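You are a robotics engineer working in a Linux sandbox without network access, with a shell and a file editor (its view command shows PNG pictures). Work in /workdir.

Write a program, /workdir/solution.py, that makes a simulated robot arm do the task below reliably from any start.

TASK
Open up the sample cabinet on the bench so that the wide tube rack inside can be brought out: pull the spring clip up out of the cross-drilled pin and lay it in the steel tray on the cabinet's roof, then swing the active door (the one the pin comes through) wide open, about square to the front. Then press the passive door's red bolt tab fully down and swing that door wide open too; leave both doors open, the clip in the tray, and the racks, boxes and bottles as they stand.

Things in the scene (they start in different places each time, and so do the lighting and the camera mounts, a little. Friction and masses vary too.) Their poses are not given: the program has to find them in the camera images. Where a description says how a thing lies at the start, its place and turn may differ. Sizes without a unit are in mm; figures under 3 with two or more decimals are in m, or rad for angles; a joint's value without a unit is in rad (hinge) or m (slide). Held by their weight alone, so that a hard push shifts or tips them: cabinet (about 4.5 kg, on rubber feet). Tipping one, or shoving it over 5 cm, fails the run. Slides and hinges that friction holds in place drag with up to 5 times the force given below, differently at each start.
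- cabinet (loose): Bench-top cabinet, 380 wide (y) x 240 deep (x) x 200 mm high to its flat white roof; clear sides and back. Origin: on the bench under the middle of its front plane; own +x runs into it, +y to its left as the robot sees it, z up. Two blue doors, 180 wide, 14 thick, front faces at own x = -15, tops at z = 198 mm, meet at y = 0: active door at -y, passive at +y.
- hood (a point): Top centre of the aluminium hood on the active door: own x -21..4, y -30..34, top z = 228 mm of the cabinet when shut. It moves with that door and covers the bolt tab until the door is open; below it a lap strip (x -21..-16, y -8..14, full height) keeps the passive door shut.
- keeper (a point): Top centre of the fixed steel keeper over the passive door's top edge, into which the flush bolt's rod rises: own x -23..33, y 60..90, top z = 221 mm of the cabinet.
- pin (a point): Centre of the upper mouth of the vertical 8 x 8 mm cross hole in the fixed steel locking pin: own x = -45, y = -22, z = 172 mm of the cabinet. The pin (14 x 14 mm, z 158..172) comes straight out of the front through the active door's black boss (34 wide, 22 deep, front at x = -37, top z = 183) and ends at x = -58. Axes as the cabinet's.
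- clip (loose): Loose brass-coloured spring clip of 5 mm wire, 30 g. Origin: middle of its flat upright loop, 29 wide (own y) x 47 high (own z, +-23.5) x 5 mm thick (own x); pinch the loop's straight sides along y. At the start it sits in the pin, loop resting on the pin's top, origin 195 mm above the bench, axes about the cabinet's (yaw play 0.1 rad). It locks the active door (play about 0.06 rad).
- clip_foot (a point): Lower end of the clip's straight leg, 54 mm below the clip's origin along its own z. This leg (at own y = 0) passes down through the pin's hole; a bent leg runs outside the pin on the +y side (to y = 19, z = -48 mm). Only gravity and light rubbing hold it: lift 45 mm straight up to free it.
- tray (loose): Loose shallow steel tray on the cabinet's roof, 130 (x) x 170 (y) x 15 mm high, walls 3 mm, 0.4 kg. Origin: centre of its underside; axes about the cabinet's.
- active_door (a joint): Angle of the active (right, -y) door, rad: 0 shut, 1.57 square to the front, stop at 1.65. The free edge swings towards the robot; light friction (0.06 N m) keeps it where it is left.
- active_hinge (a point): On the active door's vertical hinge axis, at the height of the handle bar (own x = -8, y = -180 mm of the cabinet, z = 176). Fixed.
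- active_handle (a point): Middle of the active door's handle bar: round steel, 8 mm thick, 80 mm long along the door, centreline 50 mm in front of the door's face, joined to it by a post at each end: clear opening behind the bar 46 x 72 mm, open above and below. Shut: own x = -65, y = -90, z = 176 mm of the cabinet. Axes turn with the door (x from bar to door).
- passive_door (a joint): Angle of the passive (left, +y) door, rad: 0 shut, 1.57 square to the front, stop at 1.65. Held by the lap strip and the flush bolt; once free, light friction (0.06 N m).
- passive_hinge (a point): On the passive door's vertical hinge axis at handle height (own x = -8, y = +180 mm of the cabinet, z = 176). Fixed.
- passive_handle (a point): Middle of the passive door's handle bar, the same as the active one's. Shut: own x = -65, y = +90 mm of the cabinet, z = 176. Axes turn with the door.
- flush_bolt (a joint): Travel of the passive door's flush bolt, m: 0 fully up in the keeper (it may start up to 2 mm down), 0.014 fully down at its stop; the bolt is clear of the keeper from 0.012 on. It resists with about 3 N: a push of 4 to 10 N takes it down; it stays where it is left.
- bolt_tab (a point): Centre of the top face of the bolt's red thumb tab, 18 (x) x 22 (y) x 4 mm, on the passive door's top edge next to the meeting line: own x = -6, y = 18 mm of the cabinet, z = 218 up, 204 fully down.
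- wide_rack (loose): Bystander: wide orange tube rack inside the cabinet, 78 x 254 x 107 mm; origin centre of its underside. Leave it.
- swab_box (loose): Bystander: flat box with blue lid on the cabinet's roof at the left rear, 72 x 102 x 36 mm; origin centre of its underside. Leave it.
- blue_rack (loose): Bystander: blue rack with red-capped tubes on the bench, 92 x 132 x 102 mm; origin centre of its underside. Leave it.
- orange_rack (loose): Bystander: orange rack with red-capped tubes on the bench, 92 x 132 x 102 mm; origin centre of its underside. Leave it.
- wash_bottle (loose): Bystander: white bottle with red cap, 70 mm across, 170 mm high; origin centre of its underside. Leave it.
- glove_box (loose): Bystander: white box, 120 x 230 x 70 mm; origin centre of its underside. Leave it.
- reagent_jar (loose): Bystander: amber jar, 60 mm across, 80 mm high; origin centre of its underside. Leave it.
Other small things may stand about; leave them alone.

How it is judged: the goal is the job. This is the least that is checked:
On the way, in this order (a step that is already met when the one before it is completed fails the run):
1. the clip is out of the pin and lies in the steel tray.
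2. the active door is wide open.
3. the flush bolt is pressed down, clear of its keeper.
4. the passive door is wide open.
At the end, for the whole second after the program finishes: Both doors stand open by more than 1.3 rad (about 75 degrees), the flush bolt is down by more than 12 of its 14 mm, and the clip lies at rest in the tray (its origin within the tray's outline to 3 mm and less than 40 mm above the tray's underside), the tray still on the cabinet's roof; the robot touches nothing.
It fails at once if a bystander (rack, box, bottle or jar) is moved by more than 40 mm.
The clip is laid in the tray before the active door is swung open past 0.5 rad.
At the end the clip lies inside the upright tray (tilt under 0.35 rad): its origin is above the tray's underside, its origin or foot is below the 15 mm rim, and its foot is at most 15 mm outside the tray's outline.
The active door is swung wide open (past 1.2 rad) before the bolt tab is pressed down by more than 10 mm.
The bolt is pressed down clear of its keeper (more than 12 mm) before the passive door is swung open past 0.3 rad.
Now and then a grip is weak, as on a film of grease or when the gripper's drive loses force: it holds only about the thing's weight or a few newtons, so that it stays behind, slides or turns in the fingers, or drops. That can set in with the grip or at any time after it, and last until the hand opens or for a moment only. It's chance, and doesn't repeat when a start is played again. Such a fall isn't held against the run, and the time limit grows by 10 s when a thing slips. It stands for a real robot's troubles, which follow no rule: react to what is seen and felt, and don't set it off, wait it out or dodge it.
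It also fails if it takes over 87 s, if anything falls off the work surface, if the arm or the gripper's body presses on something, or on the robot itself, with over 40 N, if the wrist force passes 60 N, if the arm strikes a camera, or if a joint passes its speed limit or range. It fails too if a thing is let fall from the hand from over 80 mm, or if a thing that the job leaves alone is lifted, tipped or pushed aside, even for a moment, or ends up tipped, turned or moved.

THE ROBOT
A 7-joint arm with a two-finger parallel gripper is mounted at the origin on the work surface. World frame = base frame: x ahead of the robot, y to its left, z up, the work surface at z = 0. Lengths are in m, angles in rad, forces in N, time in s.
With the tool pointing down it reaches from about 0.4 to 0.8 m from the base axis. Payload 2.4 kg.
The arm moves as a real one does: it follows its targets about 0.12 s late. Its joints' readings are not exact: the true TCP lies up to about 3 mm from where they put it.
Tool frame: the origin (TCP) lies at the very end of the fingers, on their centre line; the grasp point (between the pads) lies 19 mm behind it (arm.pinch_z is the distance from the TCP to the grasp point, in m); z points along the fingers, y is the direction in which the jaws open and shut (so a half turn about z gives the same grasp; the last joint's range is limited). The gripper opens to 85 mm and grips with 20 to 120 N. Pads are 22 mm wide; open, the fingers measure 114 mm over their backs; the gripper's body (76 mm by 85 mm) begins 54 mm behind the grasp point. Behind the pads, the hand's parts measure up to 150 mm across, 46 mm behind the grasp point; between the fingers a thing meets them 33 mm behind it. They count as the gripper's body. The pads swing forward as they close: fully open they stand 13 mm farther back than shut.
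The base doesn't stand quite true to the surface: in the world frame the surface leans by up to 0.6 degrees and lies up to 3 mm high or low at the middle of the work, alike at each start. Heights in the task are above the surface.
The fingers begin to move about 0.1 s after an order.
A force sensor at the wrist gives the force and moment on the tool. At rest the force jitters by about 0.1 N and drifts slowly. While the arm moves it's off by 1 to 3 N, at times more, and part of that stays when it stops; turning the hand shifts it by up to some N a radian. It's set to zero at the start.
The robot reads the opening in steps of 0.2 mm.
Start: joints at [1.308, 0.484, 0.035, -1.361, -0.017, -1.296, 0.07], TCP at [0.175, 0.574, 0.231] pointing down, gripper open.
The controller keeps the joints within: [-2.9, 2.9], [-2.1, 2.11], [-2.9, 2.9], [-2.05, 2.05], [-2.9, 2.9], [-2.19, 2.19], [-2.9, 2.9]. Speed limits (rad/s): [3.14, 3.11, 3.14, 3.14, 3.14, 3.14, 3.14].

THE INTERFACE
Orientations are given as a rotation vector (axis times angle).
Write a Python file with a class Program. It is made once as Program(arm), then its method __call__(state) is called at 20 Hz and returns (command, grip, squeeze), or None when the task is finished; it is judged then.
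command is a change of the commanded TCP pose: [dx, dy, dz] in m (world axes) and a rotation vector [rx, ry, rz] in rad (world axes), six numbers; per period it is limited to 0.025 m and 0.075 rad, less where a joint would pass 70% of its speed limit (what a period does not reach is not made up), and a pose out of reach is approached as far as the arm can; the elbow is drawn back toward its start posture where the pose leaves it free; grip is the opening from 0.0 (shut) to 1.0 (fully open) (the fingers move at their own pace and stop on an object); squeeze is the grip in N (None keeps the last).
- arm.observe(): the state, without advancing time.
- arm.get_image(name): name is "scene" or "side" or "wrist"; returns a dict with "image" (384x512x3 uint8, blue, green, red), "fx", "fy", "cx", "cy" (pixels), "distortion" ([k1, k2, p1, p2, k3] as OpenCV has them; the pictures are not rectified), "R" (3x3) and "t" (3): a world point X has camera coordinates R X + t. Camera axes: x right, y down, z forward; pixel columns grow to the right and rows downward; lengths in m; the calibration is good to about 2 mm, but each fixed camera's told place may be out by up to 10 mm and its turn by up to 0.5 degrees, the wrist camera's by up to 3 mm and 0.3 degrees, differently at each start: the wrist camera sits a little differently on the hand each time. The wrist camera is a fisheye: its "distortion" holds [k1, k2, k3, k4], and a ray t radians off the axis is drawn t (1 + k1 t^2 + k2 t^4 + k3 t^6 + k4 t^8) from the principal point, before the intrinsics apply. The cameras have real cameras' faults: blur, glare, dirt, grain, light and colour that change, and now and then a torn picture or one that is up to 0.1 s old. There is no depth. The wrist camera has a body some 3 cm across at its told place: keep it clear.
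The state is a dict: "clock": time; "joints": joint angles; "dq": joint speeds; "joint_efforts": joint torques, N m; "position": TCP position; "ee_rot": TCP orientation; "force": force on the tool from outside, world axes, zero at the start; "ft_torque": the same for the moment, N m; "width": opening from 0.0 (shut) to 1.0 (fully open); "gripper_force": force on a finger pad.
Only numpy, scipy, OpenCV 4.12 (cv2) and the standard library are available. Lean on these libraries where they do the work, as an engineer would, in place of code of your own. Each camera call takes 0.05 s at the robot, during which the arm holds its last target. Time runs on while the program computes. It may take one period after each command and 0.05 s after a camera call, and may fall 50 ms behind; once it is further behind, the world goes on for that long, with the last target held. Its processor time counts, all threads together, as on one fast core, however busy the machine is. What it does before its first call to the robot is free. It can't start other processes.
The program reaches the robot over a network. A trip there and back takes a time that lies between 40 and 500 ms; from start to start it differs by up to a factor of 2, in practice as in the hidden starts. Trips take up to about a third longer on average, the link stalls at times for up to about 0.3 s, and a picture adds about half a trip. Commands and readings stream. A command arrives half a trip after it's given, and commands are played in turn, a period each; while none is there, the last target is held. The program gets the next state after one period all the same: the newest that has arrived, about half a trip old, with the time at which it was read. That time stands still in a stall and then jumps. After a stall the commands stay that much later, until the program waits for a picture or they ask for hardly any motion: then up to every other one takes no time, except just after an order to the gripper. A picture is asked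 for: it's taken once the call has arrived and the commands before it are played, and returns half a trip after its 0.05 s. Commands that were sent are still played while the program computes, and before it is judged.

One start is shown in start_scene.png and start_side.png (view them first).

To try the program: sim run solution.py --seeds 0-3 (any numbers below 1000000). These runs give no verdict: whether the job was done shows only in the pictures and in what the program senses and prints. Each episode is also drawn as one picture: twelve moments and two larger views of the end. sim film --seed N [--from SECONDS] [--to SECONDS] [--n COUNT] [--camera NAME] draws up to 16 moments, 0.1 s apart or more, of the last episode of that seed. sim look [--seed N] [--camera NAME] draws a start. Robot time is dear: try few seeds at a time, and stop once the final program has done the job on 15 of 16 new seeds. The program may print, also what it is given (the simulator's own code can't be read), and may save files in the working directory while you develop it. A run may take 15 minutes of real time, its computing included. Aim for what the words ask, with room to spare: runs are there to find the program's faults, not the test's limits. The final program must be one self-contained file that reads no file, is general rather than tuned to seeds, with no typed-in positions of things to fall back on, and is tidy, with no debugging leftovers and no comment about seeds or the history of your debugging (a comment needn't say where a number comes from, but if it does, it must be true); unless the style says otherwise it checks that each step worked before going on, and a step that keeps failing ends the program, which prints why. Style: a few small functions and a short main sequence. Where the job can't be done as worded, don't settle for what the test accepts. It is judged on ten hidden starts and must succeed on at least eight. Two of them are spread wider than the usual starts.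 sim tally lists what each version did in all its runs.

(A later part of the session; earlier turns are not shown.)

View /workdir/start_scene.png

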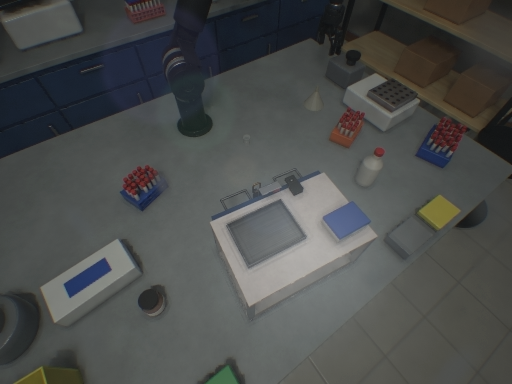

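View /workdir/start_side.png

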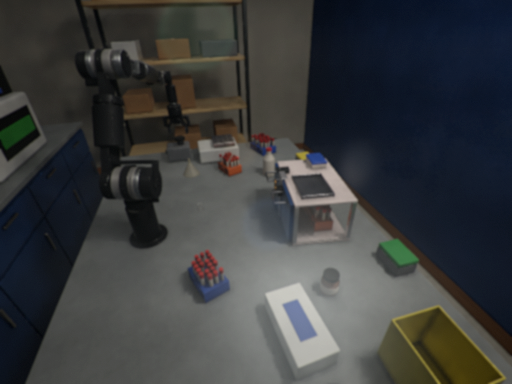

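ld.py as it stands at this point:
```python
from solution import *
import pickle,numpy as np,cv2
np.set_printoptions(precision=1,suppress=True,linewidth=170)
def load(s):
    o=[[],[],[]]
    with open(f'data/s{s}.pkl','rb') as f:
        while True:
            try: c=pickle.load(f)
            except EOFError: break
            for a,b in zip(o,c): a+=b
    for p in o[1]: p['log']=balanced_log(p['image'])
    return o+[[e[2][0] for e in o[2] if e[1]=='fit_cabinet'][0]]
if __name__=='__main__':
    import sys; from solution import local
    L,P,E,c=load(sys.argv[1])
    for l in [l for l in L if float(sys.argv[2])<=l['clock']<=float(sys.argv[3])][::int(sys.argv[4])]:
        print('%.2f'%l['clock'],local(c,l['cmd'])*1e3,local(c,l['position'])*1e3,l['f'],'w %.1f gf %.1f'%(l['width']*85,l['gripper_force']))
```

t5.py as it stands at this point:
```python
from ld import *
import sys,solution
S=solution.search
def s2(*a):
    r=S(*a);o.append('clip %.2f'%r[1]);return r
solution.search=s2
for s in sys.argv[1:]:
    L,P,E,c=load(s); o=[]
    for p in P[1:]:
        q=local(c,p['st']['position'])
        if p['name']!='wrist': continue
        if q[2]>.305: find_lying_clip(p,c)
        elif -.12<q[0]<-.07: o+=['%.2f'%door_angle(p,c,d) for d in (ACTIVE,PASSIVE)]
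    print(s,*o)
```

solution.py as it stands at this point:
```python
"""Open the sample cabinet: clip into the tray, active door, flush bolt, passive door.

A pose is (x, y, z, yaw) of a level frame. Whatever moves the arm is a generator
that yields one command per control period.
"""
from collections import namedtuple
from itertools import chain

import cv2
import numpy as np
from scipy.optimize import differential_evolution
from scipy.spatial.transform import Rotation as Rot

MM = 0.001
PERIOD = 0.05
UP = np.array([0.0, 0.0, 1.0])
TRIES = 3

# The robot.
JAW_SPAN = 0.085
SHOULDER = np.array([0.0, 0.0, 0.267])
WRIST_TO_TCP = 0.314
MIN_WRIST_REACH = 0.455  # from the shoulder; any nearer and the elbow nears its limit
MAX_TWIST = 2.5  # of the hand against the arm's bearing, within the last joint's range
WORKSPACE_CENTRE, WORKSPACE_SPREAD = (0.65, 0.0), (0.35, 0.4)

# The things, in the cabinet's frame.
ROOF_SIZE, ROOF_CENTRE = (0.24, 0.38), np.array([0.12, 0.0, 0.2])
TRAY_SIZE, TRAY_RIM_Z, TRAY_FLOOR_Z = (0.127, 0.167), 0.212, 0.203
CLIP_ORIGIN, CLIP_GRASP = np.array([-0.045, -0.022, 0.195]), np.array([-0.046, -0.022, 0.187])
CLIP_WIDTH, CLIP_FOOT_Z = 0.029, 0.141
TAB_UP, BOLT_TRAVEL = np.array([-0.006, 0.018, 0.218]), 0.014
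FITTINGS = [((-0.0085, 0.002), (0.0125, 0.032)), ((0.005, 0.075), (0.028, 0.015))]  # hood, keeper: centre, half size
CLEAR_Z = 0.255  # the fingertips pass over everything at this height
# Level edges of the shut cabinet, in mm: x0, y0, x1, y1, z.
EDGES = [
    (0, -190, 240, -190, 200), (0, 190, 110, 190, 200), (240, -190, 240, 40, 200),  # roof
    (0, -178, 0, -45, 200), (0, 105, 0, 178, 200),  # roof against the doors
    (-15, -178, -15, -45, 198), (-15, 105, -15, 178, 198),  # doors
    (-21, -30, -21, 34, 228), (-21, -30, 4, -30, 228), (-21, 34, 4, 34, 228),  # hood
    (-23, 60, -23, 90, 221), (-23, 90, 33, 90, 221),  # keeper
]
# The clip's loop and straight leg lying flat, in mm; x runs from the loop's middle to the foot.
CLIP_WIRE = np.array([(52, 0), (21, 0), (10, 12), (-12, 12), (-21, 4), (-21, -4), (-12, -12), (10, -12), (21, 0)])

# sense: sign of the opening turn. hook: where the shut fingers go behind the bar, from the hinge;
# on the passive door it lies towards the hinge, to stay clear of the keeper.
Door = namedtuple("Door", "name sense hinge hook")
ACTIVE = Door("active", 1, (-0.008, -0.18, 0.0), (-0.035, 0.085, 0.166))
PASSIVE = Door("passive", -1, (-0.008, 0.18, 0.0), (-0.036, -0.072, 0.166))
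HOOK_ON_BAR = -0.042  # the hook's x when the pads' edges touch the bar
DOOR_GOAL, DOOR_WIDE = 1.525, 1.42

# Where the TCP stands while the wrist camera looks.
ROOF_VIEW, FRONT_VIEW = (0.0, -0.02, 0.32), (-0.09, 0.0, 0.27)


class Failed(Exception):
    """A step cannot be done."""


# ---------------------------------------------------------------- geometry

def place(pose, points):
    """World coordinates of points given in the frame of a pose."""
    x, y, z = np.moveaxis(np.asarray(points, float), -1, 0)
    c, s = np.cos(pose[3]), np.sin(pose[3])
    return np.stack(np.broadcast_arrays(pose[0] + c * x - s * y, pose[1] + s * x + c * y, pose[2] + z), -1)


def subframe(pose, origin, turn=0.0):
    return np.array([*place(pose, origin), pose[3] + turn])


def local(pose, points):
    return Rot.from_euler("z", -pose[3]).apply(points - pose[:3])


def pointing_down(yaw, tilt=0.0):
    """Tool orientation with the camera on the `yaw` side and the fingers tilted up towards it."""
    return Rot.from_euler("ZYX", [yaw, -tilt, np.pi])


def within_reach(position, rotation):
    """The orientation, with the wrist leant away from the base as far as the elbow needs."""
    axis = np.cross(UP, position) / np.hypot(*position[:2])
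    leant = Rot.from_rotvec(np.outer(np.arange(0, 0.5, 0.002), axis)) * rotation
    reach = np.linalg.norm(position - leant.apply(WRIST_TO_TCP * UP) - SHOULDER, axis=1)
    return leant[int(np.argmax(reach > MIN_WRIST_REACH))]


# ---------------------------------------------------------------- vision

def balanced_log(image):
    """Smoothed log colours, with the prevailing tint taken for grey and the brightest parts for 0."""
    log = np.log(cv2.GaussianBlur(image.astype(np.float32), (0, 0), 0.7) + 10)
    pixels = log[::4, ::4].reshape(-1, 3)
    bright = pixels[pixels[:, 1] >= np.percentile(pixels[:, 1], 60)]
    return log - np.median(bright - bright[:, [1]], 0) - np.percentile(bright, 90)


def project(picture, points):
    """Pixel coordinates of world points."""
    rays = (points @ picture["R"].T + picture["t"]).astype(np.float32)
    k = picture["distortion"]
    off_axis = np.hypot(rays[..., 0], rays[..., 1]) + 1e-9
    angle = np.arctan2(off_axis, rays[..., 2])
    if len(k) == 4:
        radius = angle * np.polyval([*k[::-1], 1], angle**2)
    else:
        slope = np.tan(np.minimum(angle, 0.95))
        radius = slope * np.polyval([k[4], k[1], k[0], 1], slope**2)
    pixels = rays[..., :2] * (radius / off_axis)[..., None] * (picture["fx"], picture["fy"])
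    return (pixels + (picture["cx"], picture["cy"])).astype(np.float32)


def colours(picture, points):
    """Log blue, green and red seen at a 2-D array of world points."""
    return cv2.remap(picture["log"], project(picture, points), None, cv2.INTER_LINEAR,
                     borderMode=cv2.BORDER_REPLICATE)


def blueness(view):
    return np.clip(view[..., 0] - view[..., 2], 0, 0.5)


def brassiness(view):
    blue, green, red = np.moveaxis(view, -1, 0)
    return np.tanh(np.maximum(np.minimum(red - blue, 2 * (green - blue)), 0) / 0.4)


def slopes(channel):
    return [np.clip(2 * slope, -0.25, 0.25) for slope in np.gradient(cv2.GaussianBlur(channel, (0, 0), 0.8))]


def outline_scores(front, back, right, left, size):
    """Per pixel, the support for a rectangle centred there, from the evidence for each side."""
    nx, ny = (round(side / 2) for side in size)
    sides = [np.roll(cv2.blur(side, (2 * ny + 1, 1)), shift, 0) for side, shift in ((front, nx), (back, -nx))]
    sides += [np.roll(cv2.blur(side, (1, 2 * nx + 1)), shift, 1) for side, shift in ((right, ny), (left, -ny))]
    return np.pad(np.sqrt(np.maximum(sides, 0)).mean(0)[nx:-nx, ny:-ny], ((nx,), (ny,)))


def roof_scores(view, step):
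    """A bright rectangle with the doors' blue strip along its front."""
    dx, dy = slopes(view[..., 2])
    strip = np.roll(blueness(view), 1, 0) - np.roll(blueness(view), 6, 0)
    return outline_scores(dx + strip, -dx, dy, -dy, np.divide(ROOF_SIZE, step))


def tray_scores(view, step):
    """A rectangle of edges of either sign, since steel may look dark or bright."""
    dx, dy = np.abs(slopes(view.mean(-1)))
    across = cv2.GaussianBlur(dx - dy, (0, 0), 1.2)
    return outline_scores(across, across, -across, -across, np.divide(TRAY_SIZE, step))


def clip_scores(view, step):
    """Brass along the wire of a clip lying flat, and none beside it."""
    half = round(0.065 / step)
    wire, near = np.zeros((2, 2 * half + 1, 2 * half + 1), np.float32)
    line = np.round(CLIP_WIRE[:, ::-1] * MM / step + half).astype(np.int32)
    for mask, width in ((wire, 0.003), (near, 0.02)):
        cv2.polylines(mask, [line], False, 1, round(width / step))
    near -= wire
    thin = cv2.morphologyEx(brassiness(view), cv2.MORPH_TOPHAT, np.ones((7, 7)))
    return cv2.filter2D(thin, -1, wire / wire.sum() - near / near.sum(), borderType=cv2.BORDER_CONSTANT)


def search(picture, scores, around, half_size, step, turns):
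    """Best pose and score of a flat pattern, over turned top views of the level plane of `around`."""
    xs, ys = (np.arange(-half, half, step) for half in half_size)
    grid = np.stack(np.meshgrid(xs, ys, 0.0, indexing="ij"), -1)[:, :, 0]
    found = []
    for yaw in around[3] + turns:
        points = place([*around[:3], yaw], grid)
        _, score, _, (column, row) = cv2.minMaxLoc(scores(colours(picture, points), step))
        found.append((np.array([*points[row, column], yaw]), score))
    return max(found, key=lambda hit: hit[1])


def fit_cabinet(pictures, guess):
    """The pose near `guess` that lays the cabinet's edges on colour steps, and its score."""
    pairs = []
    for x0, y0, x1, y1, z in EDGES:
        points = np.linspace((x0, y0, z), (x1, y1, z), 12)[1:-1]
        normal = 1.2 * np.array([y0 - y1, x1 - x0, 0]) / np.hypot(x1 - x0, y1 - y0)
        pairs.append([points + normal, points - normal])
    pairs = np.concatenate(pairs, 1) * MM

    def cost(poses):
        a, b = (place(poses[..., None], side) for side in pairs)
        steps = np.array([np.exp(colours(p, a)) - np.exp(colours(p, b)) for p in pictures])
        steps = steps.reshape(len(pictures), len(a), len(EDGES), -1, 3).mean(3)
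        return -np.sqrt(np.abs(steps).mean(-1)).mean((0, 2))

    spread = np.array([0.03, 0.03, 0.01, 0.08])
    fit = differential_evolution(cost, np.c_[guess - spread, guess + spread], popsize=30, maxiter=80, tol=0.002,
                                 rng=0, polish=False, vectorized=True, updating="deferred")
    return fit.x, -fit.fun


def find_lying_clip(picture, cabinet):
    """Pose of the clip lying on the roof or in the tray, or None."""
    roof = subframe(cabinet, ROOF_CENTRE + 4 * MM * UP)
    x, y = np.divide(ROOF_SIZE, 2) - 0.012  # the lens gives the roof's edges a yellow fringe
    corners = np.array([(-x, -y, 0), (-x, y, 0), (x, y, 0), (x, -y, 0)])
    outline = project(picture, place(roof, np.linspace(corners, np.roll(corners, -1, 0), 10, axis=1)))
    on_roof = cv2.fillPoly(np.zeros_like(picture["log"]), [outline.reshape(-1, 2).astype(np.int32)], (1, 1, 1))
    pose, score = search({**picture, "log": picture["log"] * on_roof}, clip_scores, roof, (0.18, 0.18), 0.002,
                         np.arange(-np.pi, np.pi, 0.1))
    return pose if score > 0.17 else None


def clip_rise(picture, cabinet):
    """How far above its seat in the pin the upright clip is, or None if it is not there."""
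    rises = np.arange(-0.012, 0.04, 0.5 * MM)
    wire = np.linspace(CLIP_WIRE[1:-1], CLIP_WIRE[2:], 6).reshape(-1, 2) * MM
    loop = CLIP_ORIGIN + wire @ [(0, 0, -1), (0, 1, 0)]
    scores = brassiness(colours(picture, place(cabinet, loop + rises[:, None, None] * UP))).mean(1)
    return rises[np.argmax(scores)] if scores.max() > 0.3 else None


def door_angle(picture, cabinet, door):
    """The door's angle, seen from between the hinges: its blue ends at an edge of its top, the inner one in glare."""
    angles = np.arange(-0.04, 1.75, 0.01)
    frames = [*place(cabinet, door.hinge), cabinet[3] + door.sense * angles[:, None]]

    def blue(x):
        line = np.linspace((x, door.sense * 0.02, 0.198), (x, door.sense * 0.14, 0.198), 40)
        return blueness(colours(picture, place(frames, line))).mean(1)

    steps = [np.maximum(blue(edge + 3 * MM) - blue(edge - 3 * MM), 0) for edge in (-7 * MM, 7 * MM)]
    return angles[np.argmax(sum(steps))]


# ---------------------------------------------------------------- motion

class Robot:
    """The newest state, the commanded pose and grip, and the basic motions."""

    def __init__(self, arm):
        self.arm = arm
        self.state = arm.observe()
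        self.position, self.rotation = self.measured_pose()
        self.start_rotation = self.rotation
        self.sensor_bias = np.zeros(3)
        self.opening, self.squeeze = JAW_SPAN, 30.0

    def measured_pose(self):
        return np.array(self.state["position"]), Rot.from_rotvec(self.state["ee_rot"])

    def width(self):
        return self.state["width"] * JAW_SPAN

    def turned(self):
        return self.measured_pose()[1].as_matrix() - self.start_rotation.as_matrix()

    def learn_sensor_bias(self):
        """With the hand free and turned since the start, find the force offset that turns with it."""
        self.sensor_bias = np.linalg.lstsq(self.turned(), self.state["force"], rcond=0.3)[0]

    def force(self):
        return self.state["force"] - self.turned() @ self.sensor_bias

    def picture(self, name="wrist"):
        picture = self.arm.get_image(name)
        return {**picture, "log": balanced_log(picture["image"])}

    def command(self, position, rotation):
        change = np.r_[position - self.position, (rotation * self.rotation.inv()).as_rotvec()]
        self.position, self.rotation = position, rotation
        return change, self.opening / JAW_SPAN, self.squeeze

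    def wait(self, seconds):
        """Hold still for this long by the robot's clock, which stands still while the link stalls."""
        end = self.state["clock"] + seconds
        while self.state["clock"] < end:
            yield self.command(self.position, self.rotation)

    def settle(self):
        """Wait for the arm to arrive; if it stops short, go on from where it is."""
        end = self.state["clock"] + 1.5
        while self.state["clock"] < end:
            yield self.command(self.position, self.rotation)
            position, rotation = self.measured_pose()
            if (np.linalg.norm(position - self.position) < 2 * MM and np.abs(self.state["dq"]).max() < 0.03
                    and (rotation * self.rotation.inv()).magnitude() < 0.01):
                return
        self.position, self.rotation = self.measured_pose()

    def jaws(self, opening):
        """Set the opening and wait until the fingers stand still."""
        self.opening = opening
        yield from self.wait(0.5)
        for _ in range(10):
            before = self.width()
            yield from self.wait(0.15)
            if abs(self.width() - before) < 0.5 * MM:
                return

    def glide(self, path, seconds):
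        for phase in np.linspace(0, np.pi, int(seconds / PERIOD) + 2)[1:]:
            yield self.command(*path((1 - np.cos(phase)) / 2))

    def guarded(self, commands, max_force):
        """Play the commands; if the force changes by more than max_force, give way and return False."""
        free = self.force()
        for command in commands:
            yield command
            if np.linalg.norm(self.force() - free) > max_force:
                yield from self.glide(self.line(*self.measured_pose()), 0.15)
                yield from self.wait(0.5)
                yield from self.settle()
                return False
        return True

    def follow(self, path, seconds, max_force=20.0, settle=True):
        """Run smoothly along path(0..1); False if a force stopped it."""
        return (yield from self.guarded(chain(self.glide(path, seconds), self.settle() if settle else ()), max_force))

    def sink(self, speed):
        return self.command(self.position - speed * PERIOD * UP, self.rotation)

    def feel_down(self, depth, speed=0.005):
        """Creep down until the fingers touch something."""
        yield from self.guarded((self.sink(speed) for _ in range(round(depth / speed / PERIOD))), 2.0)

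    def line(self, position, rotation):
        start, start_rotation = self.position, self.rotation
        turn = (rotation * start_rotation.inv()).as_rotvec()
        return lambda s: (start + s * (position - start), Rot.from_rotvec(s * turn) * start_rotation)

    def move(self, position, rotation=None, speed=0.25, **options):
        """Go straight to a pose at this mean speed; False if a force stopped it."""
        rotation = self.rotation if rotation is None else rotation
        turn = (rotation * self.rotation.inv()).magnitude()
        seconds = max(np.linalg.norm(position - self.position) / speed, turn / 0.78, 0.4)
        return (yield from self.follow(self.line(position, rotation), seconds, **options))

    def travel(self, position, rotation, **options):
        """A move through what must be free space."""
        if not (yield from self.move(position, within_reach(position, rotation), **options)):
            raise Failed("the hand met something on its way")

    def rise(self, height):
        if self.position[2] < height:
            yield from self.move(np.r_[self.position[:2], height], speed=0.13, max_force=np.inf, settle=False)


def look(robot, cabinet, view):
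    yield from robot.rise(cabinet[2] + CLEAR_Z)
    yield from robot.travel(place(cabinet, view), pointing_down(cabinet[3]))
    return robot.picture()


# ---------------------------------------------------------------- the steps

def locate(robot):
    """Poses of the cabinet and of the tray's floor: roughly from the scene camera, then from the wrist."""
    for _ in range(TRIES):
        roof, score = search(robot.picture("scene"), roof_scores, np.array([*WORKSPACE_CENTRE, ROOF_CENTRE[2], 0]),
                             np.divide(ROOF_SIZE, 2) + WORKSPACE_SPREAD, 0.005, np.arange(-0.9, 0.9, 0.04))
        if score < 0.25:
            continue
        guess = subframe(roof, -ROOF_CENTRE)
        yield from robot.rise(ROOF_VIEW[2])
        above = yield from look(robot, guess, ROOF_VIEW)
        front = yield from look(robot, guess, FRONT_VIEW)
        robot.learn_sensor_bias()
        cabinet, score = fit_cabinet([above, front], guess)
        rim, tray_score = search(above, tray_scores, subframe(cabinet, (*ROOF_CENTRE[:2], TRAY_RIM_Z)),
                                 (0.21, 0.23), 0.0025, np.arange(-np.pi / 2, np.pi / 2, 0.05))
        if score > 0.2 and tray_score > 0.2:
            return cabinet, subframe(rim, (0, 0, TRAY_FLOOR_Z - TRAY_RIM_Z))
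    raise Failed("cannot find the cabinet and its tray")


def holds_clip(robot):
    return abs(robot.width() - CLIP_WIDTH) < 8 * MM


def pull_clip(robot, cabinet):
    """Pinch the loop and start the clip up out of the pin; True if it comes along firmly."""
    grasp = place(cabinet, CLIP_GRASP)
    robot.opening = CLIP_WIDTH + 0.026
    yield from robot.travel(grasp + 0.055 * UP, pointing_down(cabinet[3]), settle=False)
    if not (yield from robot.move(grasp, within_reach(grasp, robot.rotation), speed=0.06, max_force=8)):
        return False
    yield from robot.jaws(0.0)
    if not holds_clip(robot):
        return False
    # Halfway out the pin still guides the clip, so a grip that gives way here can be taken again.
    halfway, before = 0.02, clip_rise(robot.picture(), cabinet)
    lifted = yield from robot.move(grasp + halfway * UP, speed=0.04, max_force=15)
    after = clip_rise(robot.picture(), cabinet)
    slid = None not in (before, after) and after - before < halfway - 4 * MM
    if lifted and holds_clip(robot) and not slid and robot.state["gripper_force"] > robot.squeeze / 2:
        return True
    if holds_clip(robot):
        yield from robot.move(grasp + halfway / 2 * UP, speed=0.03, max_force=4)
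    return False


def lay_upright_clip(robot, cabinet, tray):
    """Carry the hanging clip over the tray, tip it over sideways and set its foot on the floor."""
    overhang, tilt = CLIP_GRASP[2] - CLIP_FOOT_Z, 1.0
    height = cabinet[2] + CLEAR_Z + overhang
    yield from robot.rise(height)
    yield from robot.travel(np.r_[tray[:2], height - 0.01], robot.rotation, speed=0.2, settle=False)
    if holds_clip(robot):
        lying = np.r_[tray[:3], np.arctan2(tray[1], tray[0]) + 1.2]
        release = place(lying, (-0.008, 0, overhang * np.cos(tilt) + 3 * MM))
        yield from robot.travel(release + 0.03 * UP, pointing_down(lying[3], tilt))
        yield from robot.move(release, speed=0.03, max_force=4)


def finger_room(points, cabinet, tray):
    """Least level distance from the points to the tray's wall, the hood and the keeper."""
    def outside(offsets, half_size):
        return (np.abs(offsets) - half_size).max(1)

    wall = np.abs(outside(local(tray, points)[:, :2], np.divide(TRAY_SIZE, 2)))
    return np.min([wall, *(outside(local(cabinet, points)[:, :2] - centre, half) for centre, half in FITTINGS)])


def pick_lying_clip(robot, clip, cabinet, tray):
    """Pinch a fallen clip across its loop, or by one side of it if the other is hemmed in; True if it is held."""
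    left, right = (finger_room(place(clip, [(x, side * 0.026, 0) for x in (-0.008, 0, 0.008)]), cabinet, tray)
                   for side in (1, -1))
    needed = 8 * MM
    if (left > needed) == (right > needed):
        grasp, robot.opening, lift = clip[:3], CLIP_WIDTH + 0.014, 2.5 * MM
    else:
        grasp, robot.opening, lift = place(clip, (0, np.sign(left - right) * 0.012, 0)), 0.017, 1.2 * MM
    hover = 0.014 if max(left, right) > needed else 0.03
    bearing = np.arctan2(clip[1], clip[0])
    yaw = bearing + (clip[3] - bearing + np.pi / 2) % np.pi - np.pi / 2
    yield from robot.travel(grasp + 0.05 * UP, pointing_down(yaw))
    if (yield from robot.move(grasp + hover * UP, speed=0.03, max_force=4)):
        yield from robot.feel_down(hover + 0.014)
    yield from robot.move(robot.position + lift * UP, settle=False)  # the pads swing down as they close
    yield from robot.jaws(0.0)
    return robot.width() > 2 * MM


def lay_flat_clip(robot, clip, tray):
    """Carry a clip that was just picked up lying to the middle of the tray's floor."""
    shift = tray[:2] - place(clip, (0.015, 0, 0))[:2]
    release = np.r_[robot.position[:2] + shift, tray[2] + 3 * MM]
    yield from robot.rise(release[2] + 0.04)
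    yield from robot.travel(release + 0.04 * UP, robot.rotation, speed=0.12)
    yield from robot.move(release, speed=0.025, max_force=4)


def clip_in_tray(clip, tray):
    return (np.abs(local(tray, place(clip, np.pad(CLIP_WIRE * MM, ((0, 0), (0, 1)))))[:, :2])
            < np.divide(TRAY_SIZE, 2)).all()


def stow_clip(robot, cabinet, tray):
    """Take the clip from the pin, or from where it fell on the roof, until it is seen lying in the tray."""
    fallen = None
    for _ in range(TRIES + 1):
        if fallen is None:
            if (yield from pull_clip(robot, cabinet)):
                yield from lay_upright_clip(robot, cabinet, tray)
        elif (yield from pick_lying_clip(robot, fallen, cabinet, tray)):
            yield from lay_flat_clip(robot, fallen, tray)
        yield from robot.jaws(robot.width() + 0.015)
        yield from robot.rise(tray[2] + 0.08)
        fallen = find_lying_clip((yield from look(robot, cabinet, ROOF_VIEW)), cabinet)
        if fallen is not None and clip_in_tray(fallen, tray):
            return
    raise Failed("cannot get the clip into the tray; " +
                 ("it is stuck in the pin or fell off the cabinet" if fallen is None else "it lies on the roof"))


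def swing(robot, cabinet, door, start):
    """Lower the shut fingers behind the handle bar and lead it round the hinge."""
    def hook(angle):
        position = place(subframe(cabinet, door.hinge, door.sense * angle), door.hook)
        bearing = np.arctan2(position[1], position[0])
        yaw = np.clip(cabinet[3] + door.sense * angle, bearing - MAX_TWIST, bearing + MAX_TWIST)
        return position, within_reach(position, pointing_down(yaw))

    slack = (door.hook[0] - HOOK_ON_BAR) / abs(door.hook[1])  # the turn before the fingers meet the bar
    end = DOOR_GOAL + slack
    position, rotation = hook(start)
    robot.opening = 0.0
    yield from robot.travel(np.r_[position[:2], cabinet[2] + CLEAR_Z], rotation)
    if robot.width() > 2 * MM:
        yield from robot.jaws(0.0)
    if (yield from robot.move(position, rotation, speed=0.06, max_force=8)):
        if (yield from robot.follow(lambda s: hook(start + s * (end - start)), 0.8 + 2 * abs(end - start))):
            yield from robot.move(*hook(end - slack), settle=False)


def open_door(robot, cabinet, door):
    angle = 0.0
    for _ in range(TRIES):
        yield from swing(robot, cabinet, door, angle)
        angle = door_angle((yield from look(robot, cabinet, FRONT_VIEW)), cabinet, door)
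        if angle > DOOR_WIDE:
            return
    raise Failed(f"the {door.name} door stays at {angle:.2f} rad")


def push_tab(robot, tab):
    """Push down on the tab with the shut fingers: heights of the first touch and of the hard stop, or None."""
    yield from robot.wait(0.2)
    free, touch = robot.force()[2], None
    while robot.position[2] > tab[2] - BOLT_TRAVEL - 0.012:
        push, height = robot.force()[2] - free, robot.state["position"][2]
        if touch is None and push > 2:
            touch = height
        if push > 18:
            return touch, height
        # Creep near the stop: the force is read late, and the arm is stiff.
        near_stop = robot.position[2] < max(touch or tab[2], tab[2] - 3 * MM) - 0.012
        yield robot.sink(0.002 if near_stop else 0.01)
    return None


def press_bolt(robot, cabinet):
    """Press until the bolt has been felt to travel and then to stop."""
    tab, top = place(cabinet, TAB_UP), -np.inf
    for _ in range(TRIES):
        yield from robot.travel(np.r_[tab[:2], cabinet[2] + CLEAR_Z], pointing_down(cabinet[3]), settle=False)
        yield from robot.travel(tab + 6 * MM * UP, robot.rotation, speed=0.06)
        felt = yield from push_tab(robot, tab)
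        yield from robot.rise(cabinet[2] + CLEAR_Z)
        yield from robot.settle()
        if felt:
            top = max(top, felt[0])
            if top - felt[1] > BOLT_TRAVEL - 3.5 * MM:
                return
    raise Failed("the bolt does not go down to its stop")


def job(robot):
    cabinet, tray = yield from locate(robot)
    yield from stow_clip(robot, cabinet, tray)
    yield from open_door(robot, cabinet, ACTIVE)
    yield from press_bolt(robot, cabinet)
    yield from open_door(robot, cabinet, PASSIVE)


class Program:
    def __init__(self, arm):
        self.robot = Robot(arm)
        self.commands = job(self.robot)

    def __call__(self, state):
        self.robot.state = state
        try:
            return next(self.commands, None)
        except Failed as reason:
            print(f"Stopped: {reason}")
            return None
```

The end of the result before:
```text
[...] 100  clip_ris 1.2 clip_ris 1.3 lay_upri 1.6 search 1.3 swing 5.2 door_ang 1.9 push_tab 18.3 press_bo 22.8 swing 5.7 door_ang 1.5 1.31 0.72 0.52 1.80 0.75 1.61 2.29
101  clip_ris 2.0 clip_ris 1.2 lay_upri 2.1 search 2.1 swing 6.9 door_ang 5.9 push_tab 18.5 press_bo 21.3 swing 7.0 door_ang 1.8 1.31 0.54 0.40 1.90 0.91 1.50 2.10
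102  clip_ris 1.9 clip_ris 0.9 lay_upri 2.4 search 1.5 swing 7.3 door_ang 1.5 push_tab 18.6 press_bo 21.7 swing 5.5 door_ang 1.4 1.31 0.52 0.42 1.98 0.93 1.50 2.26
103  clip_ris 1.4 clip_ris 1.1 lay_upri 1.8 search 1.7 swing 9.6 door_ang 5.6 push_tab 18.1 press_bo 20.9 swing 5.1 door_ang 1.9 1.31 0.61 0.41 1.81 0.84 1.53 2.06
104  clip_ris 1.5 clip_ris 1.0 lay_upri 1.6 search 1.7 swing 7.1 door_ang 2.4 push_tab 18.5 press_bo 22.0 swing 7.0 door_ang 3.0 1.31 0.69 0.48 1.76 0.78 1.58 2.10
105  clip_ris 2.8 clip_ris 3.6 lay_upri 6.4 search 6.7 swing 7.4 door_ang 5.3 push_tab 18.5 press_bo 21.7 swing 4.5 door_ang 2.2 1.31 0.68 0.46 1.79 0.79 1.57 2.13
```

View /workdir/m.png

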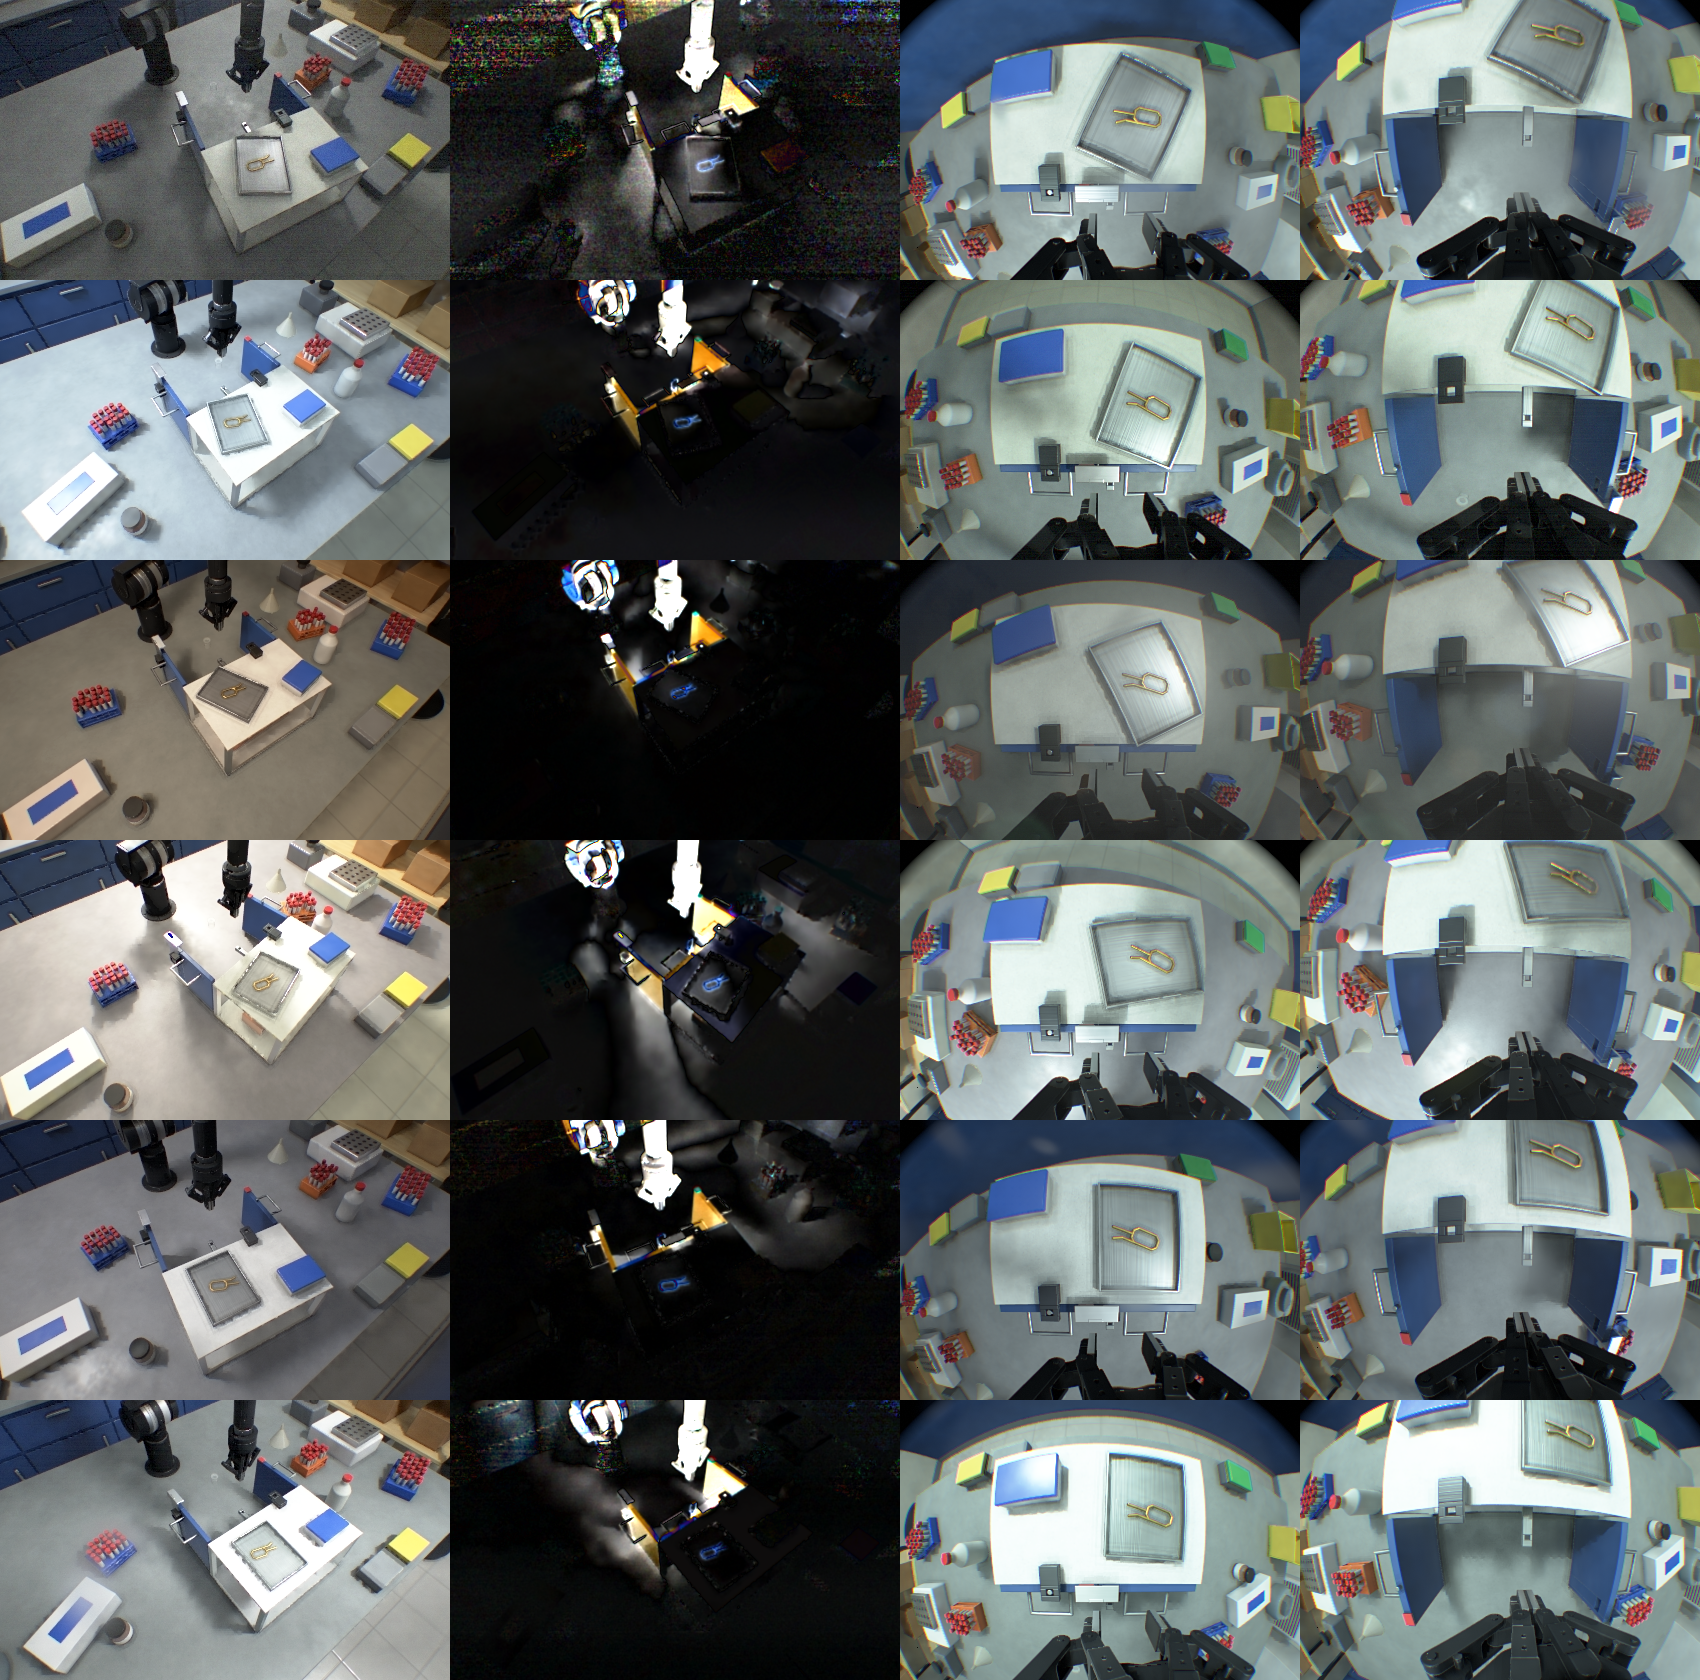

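```bash
cd /workdir; python3 ld.py 101 27 30.5 3; python3 - <<'E'
from ld import *
np.set_printoptions(precision=3)
for s in [0,1,2,3,4,*range(100,106)]:
    L,P,E,c=load(s); t=[e[0] for e in E if e[1]=='push_tab'][0]
    print(s,'drag %.1f'%np.median([l['f'][2] for l in L if t-4<l['clock']<t and .209<l['position'][2]<.216]), 'min gf %.1f'%np.percentile([l['gripper_force'] for l in L if l['open']==0 and .31<l['width']<.34],5), 'q4max at',max(L,key=lambda l:-l['joints'][3])['clock'])
import solution
S=solution.search
def s2(*a):
    r=S(*a);print(local(c,r[0][:3]),r[1]);return r
solution.search=s2
L,P,E,c=load(3);find_lying_clip(P[1],c)
cv2.imwrite('m.png',np.hstack([P[1]['image'],cv2.cvtColor((brassiness(P[1]['log'])*255).astype('u1'),8)]))
E
```

View /workdir/m.png

```text
27.00 [ -99.8 -184.8  166. ] [ -98.8 -170.8  166.2] [ 3.3  1.8 -1.9] w -0.0 gf 2.0
27.15 [ -99.2 -191.7  166. ] [ -99.2 -178.5  166.1] [ 4.8  2.8 -1.7] w -0.0 gf 2.0
27.30 [ -98.1 -198.   166. ] [ -99.  -185.7  166.1] [ 5.   2.8 -2.5] w -0.0 gf 2.0
27.45 [ -96.9 -203.5  166. ] [ -98.3 -192.3  166.1] [ 4.4  2.8 -2. ] w -0.0 gf 2.0
27.59 [ -95.5 -208.2  166. ] [ -97.3 -198.   166.1] [ 3.8  3.5 -2.1] w -0.0 gf 2.0
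27.75 [ -94.2 -212.   166. ] [ -96.  -203.4  166.1] [ 3.6  3.1 -1.3] w -0.0 gf 2.0
27.90 [ -93.1 -214.8  166. ] [ -94.7 -207.8  166. ] [ 3.6  3.3 -1.1] w -0.0 gf 2.0
28.05 [ -92.2 -216.8  166. ] [ -93.4 -211.3  166. ] [ 3.7  3.3 -1.4] w -0.0 gf 2.0
28.20 [ -91.8 -217.9  166. ] [ -92.4 -213.8  166. ] [ 2.9  3.6 -1.2] w -0.0 gf 1.9
28.35 [ -91.7 -218.1  166. ] [ -91.8 -215.4  166. ] [ 3.   3.6 -1.2] w -0.0 gf 2.0
28.49 [ -91.7 -218.1  166. ] [ -91.4 -216.1  166. ] [ 2.2  3.5 -0.6] w -0.0 gf 1.6
28.64 [ -91.7 -217.9  166. ] [ -91.2 -217.6  166. ] [ 4.3  5.1 -1.7] w -0.0 gf 2.0
28.80 [ -92.8 -215.2  166. ] [ -91.5 -218.3  166. ] [ 4.5  4.8 -1.8] w -0.0 gf 2.0
28.90 [ -94.2 -211.9  166. ] [ -91.5 -218.3  166. ] [ 3.9  4.2 -1.5] w -0.0 gf 2.1
29.10 [ -94.5 -211.1  167.1] [ -92.8 -217.7  166.1] [ 3.9  4.2 -1.5] w -0.0 gf 0.0
29.25 [ -94.5 -211.1  182.8] [ -94.2 -214.9  165.8] [-0.4 -0.3 -0.1] w 0.0 gf 0.0
29.39 [ -94.5 -211.1  210.5] [ -94.8 -212.1  165.9] [-0.3 -0.  -0.1] w 0.0 gf 0.0
29.54 [ -94.5 -211.1  238.2] [ -95.9 -210.7  168.7] [-0.2 -0.5 -0.9] w 0.0 gf 0.0
29.70 [ -94.5 -211.1  253.9] [ -95.3 -210.6  188.5] [-0.2  0.6 -1.1] w 0.0 gf 0.0
29.85 [ -94.5 -209.8  255.1] [ -94.5 -210.4  217. ] [ 0.1 -0.1 -0.8] w 0.0 gf 0.0
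30.00 [ -94.3 -203.   255.6] [ -94.  -210.7  242.7] [-0.5  0.4 -0.2] w 0.0 gf 0.0
30.14 [ -94.1 -190.9  256.4] [ -93.9 -210.8  254.1] [-0.1 -0.2  1. ] w 0.0 gf 0.0
30.30 [ -93.7 -174.1  257.6] [ -94.  -208.4  255.1] [-0.3 -0.4  0.2] w 0.0 gf 0.0
30.45 [ -93.3 -153.4  259.1] [ -93.6 -200.6  255.9] [-0.4 -0.7  0.1] w 0.0 gf 0.0
0 drag 11.5 min gf 30.3 q4max at 41.7083
1 drag 5.8 min gf 30.2 q4max at 58.3833
2 drag 11.4 min gf 0.7 q4max at 67.95
3 drag 8.3 min gf 9.3 q4max at 44.9583
4 drag 11.4 min gf 29.5 q4max at 39.325
100 drag 10.8 min gf 15.5 q4max at 28.1
101 drag 4.2 min gf 30.5 q4max at 26.6
102 drag 11.5 min gf 30.9 q4max at 26.4833
103 drag 11.4 min gf 30.6 q4max at 26.8667
104 drag 6.7 min gf 30.4 q4max at 27.3
105 drag 11.4 min gf 30.2 q4max at 27.0417
[ 0.194 -0.038  0.204] 0.16438154876232147
```

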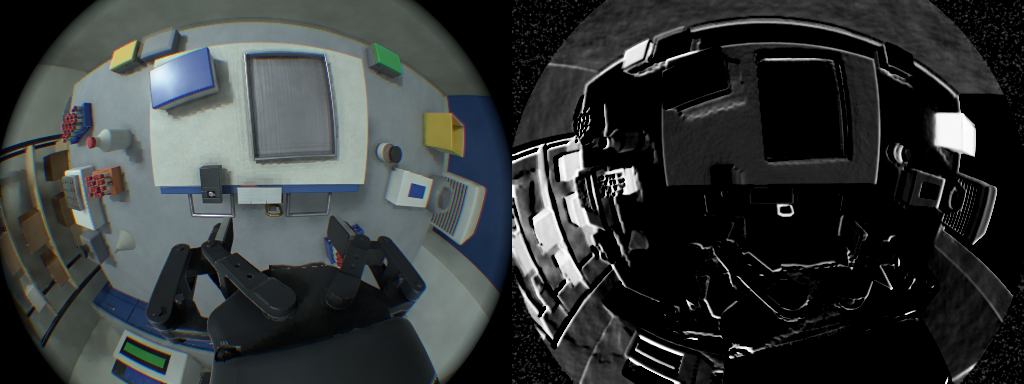

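```bash
cd /workdir; python3 - <<'E'
s=open('solution.py').read()
def rep(a,b):
    global s
    assert s.count(a)==1,a
    s=s.replace(a,b)
def between(a,b,t):
    global s
    i=s.index(a);j=s.index(b,i);s=s[:i]+t+s[j:]
between("def clip_scores","def search(",'''def clip_scores(view, step):
    """Thin lines of brass on the leg and on both sides of the loop of a clip lying flat."""
    thin = cv2.morphologyEx(brassiness(view), cv2.MORPH_TOPHAT, np.ones((7, 7)))
    half = round(0.055 / step)
    wire = np.round(CLIP_WIRE[:, ::-1] * MM / step + half).astype(np.int32)
    scores = []
    for part in (wire[:2], wire[2:5], wire[5:8]):
        kernel = cv2.polylines(np.zeros((2 * half + 1, 2 * half + 1), np.float32), [part], False, 1)
        scores.append(cv2.filter2D(thin, -1, kernel / kernel.sum(), borderType=cv2.BORDER_CONSTANT))
    return np.min(scores, 0)


''')
rep("MIN_WRIST_REACH = 0.455  # from the shoulder; any nearer and the elbow nears its limit","WRIST_REACH = (0.455, 0.82)  # from the shoulder, with the elbow neither at its limit nor straight")
between("def within_reach","# ---------------------------------------------------------------- vision",'''def within_reach(position, rotation):
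    """The orientation, leant from or towards the base just enough to bring the wrist within reach."""
    axis = np.cross(UP, position) / np.hypot(*position[:2])
    leans = np.outer(np.arange(0, 0.5, 0.002), (1, -1)).ravel()
    leant = Rot.from_rotvec(np.outer(leans, axis)) * rotation
    reach = np.linalg.norm(position - leant.apply(WRIST_TO_TCP * UP) - SHOULDER, axis=1)
    return leant[int(np.argmax((reach > WRIST_REACH[0]) & (reach < WRIST_REACH[1])))]


''')
between("    def jaws(","    def glide(",'''    def jaws(self, opening):
        """Set the opening and wait until the fingers reach it or, when shutting, grip something."""
        self.opening = min(opening, JAW_SPAN)
        for command in self.wait(2.0):
            yield command
            if abs(self.width() - self.opening) < 1.5 * MM or (opening == 0 and self.grips()):
                break
        yield from self.wait(0.2)

''')
rep('''    def turned(self):''','''    def grips(self):
        return self.state["gripper_force"] > SQUEEZE / 2

    def turned(self):''')
rep("self.opening, self.squeeze = JAW_SPAN, 30.0","self.opening = JAW_SPAN")
rep("JAW_SPAN, self.squeeze","JAW_SPAN, SQUEEZE")
rep("JAW_SPAN = 0.085","JAW_SPAN, SQUEEZE = 0.085, 30.0")
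rep('''not slid and robot.state["gripper_force"] > robot.squeeze / 2''','robot.grips() and not slid')
rep("1.525, 1.42","1.51, 1.4")
between("def push_tab","def job",'''def push_tab(robot, tab):
    """Push down on the tab with the shut fingers: heights of the first touch and of the hard stop, or None."""
    yield from robot.wait(0.2)
    free, touch = robot.force()[2], tab[2]
    while robot.position[2] > tab[2] - BOLT_TRAVEL - 0.012:
        push, height = robot.force()[2] - free, robot.state["position"][2]
        if push < TOUCH_FORCE:
            touch = height
        if push > BOLT_STOP_FORCE:
            return touch, height
        # Creep near the stop: the force is read late, and the arm is stiff.
        near_stop = robot.position[2] < max(touch, tab[2] - 3 * MM) - BOLT_TRAVEL + 2 * MM
        yield robot.sink(0.002 if near_stop else 0.01)
    return None


def press_bolt(robot, cabinet):
    """Press until the bolt has been felt to travel and then to stop."""
    tab, top = place(cabinet, TAB_UP), -np.inf
    for _ in range(TRIES):
        yield from robot.travel(np.r_[tab[:2], cabinet[2] + CLEAR_Z], pointing_down(cabinet[3]), settle=False)
        yield from robot.travel(tab + 6 * MM * UP, robot.rotation, speed=0.06)
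        felt = yield from push_tab(robot, tab)
        yield from robot.rise(cabinet[2] + CLEAR_Z)
        yield from robot.settle()
        if felt:
            touch, stop = felt
            top = max(top, touch)
            if top - stop > BOLT_TRAVEL - 3.5 * MM:  # it may have started 2 mm down
                return
    raise Failed("the bolt does not go down to its stop")


''')
rep("PERIOD))), 2.0)","PERIOD))), TOUCH_FORCE)")
rep("SHOULDER = ","TOUCH_FORCE, BOLT_STOP_FORCE = 1.5, 18.0\nSHOULDER = ")
rep('''    return pose if score > 0.17 else None''','''    return pose if score > 0.2 else None''')
open('solution.py','w').write(s)
E
time python3 t5.py 0 1 2 3 4 A1 A2 A3 A4 10{0..5}
```

```text
0 clip 0.05 0.00 -0.01 clip 0.06 clip 0.74 1.50 0.00 1.50 1.55
1 clip 0.03 0.01 -0.01 clip 0.05 clip 0.81 1.50 -0.01 1.50 1.58
2 clip 0.06 0.00 -0.01 clip 0.49 clip 0.71 1.51 -0.01 1.51 1.55
3 clip 0.13 0.02 -0.01 clip 0.51 clip 0.78 1.51 -0.01 1.51 1.56
4 clip 0.05 0.00 0.00 clip 0.85 clip 0.75 1.52 0.00 1.52 1.56
A1 clip 0.04 0.01 -0.01 clip 0.76 1.51 -0.01 1.51 1.59
A2 clip 0.06 0.00 -0.01 clip 0.67 1.53 -0.01 1.53 1.58
A3 clip 0.14 0.02 0.00 clip 0.80 1.54 -0.01 1.54 1.59
A4 clip 0.05 0.01 0.00 clip 0.74 1.54 0.00 1.53 1.58
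100 clip 0.11 0.00 0.00 clip 0.79 1.54 0.00 1.54 1.55
101 clip 0.08 -0.01 -0.01 clip 0.74 1.62 -0.01 1.62 1.56
102 clip 0.08 0.02 -0.01 clip 0.43 1.52 0.01 1.52 1.55
103 clip 0.05 0.01 0.01 clip 0.78 1.53 0.02 1.53 1.54
104 clip 0.10 0.00 0.00 clip 0.76 1.59 0.00 1.58 1.56
105 clip 0.12 0.01 0.01 clip 0.67 1.55 -0.01 1.55 1.52

real	0m18.456s
user	0m18.843s
sys	0m0.116s
```

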